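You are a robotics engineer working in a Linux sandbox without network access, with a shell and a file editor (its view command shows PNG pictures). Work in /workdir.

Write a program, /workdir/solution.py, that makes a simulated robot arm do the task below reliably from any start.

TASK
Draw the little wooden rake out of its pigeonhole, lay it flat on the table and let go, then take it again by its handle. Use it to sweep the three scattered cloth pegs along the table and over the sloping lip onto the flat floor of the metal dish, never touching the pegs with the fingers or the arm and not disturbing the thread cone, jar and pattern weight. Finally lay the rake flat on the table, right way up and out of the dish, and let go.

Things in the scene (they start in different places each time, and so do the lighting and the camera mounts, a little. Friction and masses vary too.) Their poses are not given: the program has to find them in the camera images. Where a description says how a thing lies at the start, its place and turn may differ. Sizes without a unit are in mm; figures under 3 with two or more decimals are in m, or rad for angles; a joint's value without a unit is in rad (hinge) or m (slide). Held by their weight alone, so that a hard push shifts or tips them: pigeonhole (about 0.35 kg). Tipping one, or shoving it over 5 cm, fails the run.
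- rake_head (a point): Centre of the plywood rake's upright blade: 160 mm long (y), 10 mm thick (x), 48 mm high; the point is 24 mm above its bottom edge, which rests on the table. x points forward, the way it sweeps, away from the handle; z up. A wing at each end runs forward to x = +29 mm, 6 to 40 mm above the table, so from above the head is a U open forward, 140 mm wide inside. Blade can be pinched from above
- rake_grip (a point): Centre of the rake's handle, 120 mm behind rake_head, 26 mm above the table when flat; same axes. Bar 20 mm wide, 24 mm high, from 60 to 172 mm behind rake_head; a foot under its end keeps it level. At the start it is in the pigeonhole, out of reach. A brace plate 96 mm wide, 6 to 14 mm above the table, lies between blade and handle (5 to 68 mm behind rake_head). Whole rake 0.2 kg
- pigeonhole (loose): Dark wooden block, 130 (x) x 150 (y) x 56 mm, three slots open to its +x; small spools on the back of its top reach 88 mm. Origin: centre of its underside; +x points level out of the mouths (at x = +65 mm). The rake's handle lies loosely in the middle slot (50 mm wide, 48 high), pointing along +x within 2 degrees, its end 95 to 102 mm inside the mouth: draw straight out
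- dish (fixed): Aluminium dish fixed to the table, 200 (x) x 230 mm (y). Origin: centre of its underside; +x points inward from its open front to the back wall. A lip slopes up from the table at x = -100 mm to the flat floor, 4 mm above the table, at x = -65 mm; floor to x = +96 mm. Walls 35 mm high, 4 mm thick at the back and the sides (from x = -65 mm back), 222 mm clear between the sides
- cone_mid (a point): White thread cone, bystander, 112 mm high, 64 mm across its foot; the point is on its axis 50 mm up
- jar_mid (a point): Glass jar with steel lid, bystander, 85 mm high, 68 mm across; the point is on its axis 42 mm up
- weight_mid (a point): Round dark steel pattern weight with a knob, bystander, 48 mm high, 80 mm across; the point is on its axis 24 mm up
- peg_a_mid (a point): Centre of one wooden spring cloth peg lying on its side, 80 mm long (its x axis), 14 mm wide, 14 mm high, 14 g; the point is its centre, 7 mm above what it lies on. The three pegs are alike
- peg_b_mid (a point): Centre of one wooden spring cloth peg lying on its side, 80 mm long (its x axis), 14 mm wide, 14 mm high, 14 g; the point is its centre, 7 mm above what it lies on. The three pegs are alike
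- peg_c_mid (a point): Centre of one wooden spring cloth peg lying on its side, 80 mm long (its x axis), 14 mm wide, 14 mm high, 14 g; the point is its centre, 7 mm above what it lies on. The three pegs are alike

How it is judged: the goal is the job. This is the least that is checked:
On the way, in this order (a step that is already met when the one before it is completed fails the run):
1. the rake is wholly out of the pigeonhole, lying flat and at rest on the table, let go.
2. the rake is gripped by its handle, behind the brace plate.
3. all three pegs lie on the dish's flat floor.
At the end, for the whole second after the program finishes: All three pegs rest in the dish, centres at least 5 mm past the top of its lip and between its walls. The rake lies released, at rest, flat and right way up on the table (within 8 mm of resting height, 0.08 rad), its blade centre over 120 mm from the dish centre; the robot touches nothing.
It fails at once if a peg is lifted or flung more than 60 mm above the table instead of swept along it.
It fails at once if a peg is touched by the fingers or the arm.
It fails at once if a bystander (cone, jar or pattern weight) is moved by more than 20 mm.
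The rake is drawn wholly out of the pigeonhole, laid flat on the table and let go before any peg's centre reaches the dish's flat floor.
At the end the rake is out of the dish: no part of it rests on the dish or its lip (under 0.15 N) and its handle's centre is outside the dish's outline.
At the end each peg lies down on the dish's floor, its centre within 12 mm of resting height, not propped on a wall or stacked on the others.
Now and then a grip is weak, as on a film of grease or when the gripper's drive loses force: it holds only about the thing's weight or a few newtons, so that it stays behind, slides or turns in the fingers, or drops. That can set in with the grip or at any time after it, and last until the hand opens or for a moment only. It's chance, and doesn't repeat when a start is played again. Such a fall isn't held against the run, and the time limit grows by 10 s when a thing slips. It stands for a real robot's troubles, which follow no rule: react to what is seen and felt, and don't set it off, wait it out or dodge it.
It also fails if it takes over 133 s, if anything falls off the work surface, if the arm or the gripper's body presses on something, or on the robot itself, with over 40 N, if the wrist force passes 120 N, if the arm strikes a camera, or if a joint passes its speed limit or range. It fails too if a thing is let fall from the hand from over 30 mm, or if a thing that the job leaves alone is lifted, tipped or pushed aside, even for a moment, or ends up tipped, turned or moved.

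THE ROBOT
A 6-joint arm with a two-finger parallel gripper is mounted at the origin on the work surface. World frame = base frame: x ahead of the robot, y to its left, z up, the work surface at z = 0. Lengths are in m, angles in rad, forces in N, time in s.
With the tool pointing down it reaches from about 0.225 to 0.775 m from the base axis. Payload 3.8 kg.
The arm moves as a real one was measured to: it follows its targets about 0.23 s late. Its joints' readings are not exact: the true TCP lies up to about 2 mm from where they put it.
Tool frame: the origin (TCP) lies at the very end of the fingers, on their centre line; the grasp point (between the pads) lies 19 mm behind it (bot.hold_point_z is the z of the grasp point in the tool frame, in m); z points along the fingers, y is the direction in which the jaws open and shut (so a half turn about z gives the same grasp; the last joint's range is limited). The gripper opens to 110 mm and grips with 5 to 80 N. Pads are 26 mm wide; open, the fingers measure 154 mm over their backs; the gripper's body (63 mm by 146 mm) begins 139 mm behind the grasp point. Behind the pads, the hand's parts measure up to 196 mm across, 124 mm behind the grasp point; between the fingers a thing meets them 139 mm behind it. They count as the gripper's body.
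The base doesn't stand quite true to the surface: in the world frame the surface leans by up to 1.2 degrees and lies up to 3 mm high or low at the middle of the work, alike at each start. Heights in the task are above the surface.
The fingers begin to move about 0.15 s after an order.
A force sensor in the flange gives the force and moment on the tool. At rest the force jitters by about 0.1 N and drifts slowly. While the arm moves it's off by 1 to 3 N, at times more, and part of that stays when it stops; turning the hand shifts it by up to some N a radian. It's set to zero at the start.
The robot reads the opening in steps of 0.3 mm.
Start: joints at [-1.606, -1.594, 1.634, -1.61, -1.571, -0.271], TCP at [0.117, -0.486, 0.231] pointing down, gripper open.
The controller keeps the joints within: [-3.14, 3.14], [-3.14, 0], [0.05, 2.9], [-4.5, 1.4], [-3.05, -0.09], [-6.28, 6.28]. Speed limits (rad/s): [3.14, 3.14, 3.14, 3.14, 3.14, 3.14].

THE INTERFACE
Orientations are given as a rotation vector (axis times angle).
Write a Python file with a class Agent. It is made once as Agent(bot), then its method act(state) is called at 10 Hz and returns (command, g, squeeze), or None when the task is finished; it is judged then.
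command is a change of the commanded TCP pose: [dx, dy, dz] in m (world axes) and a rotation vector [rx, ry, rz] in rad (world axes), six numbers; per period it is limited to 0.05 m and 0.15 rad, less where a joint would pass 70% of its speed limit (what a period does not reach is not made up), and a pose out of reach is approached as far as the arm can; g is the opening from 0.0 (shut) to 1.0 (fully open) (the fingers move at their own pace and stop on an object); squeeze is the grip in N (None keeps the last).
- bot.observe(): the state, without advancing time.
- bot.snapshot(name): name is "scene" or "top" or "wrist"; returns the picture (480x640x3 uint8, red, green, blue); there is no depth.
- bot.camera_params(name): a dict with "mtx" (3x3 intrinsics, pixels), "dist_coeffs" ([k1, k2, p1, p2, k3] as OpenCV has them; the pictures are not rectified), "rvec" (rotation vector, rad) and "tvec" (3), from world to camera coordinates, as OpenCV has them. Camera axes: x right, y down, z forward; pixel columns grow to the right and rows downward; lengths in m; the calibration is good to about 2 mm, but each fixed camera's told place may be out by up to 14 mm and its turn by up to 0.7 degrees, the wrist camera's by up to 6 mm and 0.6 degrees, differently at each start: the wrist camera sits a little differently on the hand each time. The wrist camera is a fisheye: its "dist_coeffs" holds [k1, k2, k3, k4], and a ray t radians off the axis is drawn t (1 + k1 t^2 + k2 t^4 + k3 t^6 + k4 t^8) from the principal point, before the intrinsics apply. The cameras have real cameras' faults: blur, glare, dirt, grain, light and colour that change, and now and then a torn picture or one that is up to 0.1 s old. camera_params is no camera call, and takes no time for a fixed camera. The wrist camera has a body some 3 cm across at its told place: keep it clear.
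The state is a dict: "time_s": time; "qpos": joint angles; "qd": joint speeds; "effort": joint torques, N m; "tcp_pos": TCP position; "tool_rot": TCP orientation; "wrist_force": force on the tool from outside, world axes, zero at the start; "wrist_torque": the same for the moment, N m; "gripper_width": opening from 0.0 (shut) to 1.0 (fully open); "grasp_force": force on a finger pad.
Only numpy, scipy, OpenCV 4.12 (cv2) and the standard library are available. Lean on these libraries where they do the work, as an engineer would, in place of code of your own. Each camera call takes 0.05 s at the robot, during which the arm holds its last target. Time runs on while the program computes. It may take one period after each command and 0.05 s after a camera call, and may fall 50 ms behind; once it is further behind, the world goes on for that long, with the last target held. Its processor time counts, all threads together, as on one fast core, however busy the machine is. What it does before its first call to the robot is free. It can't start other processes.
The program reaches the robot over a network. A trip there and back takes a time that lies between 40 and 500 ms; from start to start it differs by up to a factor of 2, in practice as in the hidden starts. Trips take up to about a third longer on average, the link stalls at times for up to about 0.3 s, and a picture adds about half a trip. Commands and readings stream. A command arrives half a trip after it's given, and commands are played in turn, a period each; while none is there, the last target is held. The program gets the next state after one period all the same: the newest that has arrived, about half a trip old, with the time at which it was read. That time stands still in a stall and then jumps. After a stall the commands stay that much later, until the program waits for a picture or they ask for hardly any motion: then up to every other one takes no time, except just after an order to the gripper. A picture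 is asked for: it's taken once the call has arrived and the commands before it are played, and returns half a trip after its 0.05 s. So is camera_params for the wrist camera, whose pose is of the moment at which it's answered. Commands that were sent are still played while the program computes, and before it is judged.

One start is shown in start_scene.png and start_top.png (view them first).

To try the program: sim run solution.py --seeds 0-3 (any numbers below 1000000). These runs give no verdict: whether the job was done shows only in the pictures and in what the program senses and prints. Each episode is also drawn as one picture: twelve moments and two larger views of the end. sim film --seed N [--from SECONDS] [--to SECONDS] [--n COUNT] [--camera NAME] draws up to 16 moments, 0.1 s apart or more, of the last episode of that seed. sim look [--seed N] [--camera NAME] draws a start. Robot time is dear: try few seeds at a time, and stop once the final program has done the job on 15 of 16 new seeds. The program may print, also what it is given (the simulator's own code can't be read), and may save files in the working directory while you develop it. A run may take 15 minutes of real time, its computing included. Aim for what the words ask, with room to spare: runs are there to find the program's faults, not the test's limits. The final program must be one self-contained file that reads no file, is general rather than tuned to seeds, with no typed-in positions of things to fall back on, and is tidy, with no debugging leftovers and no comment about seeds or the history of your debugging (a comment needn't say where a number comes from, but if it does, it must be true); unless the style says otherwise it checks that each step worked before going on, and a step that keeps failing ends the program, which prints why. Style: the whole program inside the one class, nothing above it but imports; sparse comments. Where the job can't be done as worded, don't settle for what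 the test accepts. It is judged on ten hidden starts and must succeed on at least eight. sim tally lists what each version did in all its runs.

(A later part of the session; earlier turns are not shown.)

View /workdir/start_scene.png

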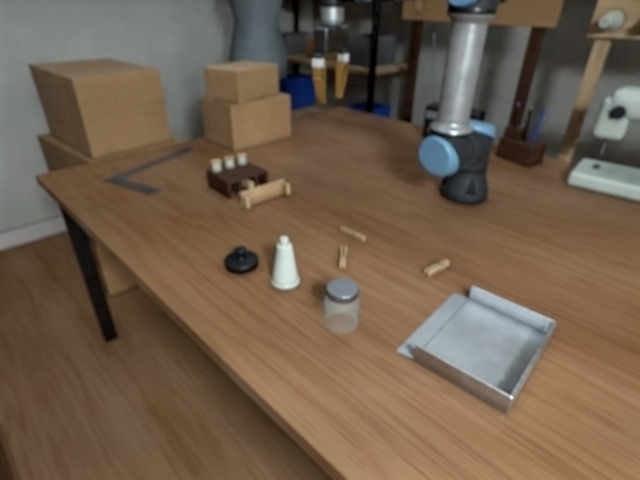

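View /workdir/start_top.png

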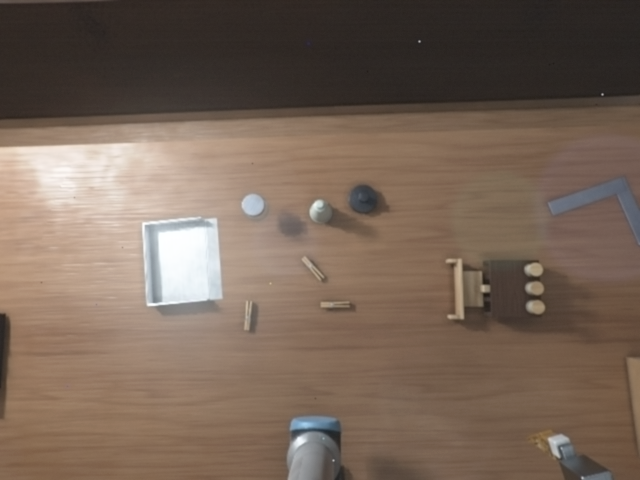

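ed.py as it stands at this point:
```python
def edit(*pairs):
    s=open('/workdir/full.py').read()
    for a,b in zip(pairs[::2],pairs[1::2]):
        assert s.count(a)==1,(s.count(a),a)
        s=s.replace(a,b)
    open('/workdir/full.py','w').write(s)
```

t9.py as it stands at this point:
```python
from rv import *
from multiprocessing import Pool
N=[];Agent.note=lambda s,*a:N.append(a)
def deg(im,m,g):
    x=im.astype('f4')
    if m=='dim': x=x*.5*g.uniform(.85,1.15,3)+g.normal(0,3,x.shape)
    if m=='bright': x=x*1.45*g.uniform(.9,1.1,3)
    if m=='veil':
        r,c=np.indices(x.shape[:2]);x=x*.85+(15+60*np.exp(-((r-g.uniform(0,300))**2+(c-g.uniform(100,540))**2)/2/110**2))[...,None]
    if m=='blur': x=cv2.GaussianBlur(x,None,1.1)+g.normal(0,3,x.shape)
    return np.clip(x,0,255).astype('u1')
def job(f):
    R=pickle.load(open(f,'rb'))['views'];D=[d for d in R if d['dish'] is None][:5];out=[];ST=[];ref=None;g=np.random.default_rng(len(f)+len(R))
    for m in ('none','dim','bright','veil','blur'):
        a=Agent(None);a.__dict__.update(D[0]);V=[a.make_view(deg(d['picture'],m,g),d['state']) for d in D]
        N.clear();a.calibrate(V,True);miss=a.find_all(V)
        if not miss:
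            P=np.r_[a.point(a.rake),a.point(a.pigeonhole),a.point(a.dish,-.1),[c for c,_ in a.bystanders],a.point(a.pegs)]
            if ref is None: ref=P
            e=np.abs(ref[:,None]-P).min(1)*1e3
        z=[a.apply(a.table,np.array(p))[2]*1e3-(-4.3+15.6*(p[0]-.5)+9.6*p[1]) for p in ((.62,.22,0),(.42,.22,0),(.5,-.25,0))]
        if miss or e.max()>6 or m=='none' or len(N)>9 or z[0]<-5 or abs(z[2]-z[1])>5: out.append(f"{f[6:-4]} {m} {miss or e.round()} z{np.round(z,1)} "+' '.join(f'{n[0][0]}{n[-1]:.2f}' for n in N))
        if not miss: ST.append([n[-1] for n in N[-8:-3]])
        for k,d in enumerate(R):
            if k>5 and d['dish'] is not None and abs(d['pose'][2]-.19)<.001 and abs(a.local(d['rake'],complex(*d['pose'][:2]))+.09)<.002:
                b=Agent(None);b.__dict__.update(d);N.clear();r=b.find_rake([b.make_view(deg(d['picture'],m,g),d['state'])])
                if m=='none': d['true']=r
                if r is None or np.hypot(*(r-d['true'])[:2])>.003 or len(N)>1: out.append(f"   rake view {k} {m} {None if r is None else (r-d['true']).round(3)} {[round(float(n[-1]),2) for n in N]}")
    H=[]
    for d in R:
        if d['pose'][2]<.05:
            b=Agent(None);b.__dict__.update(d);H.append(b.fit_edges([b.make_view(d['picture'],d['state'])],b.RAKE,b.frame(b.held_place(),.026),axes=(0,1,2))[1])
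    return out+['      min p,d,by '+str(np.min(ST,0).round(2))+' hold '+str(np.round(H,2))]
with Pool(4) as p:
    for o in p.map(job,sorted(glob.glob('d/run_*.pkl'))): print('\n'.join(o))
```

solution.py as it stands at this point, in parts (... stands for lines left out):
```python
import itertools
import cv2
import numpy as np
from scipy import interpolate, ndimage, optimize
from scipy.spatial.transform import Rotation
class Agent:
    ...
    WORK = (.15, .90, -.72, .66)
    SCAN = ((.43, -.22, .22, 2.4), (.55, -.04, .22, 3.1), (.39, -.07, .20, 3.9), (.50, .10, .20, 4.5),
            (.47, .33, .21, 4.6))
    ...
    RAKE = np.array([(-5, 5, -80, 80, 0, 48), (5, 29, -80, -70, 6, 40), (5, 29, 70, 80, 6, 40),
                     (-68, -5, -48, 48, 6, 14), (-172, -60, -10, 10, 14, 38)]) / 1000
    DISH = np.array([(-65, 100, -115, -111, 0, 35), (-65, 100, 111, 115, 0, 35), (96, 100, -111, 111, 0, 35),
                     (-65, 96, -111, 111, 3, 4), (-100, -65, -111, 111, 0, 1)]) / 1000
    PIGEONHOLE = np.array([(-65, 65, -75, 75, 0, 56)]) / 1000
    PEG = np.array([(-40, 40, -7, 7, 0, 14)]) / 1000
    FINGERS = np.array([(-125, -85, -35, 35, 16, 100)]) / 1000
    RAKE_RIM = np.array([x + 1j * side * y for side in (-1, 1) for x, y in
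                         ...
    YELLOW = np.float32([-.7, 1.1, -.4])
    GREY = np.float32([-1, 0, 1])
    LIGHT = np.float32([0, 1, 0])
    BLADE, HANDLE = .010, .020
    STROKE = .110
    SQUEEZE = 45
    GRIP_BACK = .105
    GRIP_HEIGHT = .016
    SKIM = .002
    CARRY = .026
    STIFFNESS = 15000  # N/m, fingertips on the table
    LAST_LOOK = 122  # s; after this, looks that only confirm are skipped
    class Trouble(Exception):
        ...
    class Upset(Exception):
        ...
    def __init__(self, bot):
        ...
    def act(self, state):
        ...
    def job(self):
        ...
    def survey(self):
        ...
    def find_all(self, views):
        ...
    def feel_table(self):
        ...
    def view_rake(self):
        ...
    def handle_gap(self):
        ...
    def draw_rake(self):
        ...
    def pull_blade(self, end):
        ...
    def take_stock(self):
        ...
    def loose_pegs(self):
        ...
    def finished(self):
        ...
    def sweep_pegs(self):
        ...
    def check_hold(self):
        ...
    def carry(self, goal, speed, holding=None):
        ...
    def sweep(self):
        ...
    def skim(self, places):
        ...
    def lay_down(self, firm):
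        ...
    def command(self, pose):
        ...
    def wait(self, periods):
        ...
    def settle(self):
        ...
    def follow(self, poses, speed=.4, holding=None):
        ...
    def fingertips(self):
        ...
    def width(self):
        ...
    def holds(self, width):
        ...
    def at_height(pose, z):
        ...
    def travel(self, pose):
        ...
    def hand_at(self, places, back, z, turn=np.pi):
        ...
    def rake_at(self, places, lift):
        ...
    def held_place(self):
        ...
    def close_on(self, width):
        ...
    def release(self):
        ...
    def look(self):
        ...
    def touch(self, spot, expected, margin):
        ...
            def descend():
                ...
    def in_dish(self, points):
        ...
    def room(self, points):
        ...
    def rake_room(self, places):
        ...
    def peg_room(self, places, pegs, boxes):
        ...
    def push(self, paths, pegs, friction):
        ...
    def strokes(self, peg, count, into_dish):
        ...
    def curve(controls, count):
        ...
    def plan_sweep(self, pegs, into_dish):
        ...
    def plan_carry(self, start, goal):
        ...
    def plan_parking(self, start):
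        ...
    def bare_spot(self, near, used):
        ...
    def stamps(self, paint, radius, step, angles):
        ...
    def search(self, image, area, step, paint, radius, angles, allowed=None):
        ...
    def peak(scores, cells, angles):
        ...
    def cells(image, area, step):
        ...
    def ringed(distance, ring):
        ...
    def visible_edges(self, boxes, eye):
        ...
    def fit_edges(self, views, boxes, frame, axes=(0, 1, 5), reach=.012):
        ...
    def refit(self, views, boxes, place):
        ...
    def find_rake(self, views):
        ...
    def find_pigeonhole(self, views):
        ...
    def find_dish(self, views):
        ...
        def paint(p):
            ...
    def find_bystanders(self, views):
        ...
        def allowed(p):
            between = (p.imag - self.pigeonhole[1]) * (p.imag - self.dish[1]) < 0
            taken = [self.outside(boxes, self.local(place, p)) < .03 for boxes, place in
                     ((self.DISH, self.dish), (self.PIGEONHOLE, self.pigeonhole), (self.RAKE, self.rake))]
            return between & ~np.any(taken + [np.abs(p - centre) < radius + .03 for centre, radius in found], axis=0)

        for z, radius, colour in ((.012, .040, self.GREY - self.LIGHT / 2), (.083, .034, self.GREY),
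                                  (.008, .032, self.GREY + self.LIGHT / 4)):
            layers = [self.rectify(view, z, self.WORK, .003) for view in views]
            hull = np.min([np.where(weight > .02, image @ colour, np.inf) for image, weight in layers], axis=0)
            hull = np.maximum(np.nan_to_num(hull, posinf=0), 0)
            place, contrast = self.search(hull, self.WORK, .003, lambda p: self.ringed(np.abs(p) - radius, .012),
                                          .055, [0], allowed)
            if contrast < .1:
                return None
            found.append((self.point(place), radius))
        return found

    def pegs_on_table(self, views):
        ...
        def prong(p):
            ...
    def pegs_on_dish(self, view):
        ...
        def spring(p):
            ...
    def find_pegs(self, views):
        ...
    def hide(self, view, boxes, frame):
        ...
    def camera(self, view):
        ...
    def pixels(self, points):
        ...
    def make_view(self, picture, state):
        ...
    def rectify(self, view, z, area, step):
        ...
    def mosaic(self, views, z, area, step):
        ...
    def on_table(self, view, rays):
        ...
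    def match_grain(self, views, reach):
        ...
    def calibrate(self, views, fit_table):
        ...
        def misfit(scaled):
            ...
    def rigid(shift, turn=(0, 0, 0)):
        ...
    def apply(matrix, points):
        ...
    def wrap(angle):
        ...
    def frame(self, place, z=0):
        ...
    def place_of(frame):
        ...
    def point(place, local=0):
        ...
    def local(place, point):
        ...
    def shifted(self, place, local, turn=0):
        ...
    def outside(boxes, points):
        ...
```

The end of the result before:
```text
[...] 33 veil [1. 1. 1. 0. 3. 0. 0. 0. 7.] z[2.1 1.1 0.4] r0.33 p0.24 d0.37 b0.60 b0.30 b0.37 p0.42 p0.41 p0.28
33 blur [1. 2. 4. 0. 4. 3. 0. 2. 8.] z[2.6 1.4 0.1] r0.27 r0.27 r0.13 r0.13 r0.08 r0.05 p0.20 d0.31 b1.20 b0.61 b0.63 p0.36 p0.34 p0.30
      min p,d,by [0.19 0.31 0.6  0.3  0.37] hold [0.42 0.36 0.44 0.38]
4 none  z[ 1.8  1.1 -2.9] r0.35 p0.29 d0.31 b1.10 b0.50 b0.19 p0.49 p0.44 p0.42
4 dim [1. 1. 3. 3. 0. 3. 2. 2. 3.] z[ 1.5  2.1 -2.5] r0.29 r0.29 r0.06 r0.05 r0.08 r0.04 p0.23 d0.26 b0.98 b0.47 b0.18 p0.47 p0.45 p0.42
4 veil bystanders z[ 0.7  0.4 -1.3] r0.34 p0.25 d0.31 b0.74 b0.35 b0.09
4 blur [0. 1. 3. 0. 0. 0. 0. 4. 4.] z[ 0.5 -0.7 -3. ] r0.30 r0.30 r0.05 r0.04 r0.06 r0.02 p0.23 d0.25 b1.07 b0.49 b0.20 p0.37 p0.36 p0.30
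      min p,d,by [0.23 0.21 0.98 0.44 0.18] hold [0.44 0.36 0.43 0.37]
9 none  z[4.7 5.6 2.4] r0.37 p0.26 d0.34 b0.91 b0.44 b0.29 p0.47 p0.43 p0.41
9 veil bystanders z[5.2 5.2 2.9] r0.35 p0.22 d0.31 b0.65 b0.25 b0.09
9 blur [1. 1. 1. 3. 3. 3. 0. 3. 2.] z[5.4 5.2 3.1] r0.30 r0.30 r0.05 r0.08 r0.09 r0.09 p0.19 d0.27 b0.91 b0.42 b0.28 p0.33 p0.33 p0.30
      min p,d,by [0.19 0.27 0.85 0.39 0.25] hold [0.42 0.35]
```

```bash
cd /workdir; export OMP_NUM_THREADS=1; python3 - <<'E'
from ed import edit
s=open('full.py').read()
edit('''        cues = [yellow.clip(0, .15) + .15 * light.clip(-.4, .4), yellow.clip(-.03, .2) * (2 * light + 1.5).clip(0, 1)]
''','''        cues = [yellow.clip(0, .15) + .15 * light.clip(-.4, .4), yellow.clip(-.03, .2) * (2 * light + 1.5).clip(0, 1),
                (light + colours @ self.GREY).clip(0, .6)]
''','cues * 3','cues * 2','fits[-1][1] > .3:','fits[-1][1] > .23:','if score > .18 else','if score > .19 else',
s[s.index("        def section(z"):s.index("            place, contrast = self.search(hull")],
'''        for z, radius, top, colour in ((.012, .040, .024, self.GREY - self.LIGHT / 2), (.083, .034, .085, self.GREY),
                                       (.008, .032, .112, self.GREY + self.LIGHT / 4)):
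            layers = [self.rectify(view, z, self.WORK, .003) for view in views]
            hull = np.min([np.where(weight > .02, image @ colour, np.inf) for image, weight in layers], axis=0)
            hull = np.maximum(np.nan_to_num(hull, posinf=0), -.15)
''',
'''            found.append((self.point(place), radius))
''','''            found.append((self.point(place), radius))
            body = np.array([(-radius, radius, -radius, radius, 0, top)])
            views = [self.hide(view, body, self.frame(place)) for view in views]
''')
E
sed -i "s/e.max()>6 or m=='none' or len(N)>9 or z\[0\]<-5 or abs(z\[2\]-z\[1\])>5/e[:6].max()>5 or e.max()>12 or m=='none'/; s/ or len(N)>1:/:/" t9.py; python3 t9.py | sed 's/\[0. 0. 0. 0. 0. 0. 0. 0. 0.\]//; s/ hold.*//'
```

```text
1 none  z[3.4 4.4 1.2] r0.36 p0.33 d0.40 b0.86 b0.73 b0.39 p0.51 p0.51 p0.50
      min p,d,by [0.2  0.31 0.49 0.38 0.22]
1004 none  z[3.9 4.3 4.2] r0.33 p0.26 d0.27 b0.90 b0.60 b0.41 p0.46 p0.45 p0.41
1004 bright [ 1.  1. 12.  0.  3.  0.  1. 11.  3.] z[2.7 3.  4.6] r0.32 p0.25 d0.17 b0.81 b0.43 b0.31 p0.38 p0.38 p0.29
   rake view 6 bright None [0.04, 0.04, 0.05, 0.06, 0.06, 0.05]
   rake view 9 bright None [0.04, 0.02, 0.09, 0.07, 0.04, 0.1]
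   rake view 14 bright [ 0.014 -0.002 -3.139] [0.05, 0.06, 0.1, 0.19, 0.03, 0.08]
      min p,d,by [0.19 0.17 0.64 0.43 0.31]
1005 none  z[3.9 3.6 3.4] r0.36 p0.29 d0.35 b1.28 b0.62 b0.46 p0.49 p0.48 p0.46
      min p,d,by [0.18 0.28 0.71 0.37 0.34]
11 none  z[1.5 1.8 1.8] r0.31 p0.25 d0.36 b0.93 b0.66 b0.62 p0.51 p0.44 p0.35
11 bright [ 0.  1.  1.  3.  3.  0.  0.  0. 12.] z[1.  1.5 1.6] r0.29 p0.25 d0.29 b0.94 b0.60 b0.61 p0.47 p0.40 p0.36
11 blur [ 1.  0.  2.  0.  0.  0.  0.  5. 12.] z[2.3 2.3 1. ] r0.26 p0.19 d0.28 b0.90 b0.64 b0.59 p0.37 p0.32 p0.30
      min p,d,by [0.19 0.28 0.66 0.51 0.43]
15 none  z[4.8 5.6 3.3] r0.38 p0.29 d0.38 b0.84 b0.50 b0.36 p0.46 p0.43 p0.38
15 bright rake z[3.  3.5 3.7] r0.09 r0.07 r0.09 r0.04 r0.01 r0.07
      min p,d,by [0.22 0.29 0.48 0.39 0.25]
16 none  z[2.9 3.9 4. ] r0.34 p0.31 d0.39 b0.69 b0.61 b0.43 p0.44 p0.42 p0.38
      min p,d,by [0.21 0.3  0.52 0.42 0.33]
2 none  z[2.5 2.8 1.8] r0.35 p0.24 d0.34 b0.89 b0.58 b0.52 p0.47 p0.42 p0.35
      min p,d,by [0.17 0.25 0.42 0.35 0.32]
20 none  z[3.3 3.7 3.4] r0.35 p0.24 d0.43 b1.40 b0.79 b0.59 p0.55 p0.50 p0.45
20 dim [1. 5. 1. 0. 0. 0. 2. 1. 3.] z[0.7 3.  4.9] r0.28 p0.14 d0.34 b1.07 b0.69 b0.55 p0.54 p0.50 p0.42
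20 blur [2. 6. 3. 3. 4. 3. 2. 2. 2.] z[6.3 3.7 3. ] r0.26 p0.16 d0.32 b1.38 b0.75 b0.59 p0.45 p0.38 p0.31
      min p,d,by [0.14 0.32 0.69 0.53 0.33]
2004 none  z[0.8 1.4 2.9] r0.29 p0.18 d0.39 b0.82 b0.58 b0.57 p0.48 p0.41 p0.34
      min p,d,by [0.11 0.29 0.5  0.36 0.36]
22 none  z[1.8 0.3 0.1] r0.35 p0.26 d0.37 b1.57 b0.69 b0.83 p0.56 p0.51 p0.45
      min p,d,by [0.14 0.27 0.79 0.41 0.48]
29 none  z[1.9 2.  0.6] r0.24 p0.14 d0.27 b1.12 b0.65 b0.69 p0.46 p0.42 p0.39
      min p,d,by [0.13 0.24 0.77 0.5  0.48]
3 none  z[4.6 4.5 3.6] r0.32 p0.25 d0.39 b1.23 b0.61 b0.49 p0.51 p0.43 p0.42
   rake view 13 dim None [0.12, 0.12, 0.15, 0.06, 0.13, 0.16]
3 veil [1. 1. 1. 0. 6. 3. 6. 3. 1.] z[5.2 4.7 4.1] r0.31 p0.22 d0.36 b0.46 b0.39 b0.35 p0.41 p0.38 p0.38
      min p,d,by [0.15 0.3  0.46 0.39 0.35]
30 none  z[2.5 2.6 2.1] r0.32 p0.23 d0.34 b0.87 b0.66 b0.44 p0.51 p0.41 p0.39
      min p,d,by [0.18 0.3  0.6  0.53 0.3 ]
33 none  z[1.4 1.1 0.5] r0.34 p0.26 d0.39 b1.26 b0.75 b0.70 p0.50 p0.49 p0.40
      min p,d,by [0.19 0.31 0.6  0.42 0.46]
4 none  z[ 1.8  1.1 -2.9] r0.35 p0.29 d0.31 b1.13 b0.56 b0.35 p0.49 p0.44 p0.42
      min p,d,by [0.23 0.21 0.75 0.43 0.26]
9 none  z[4.7 5.6 2.4] r0.37 p0.26 d0.34 b0.92 b0.56 b0.38 p0.47 p0.43 p0.41
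      min p,d,by [0.19 0.27 0.66 0.36 0.27]
```

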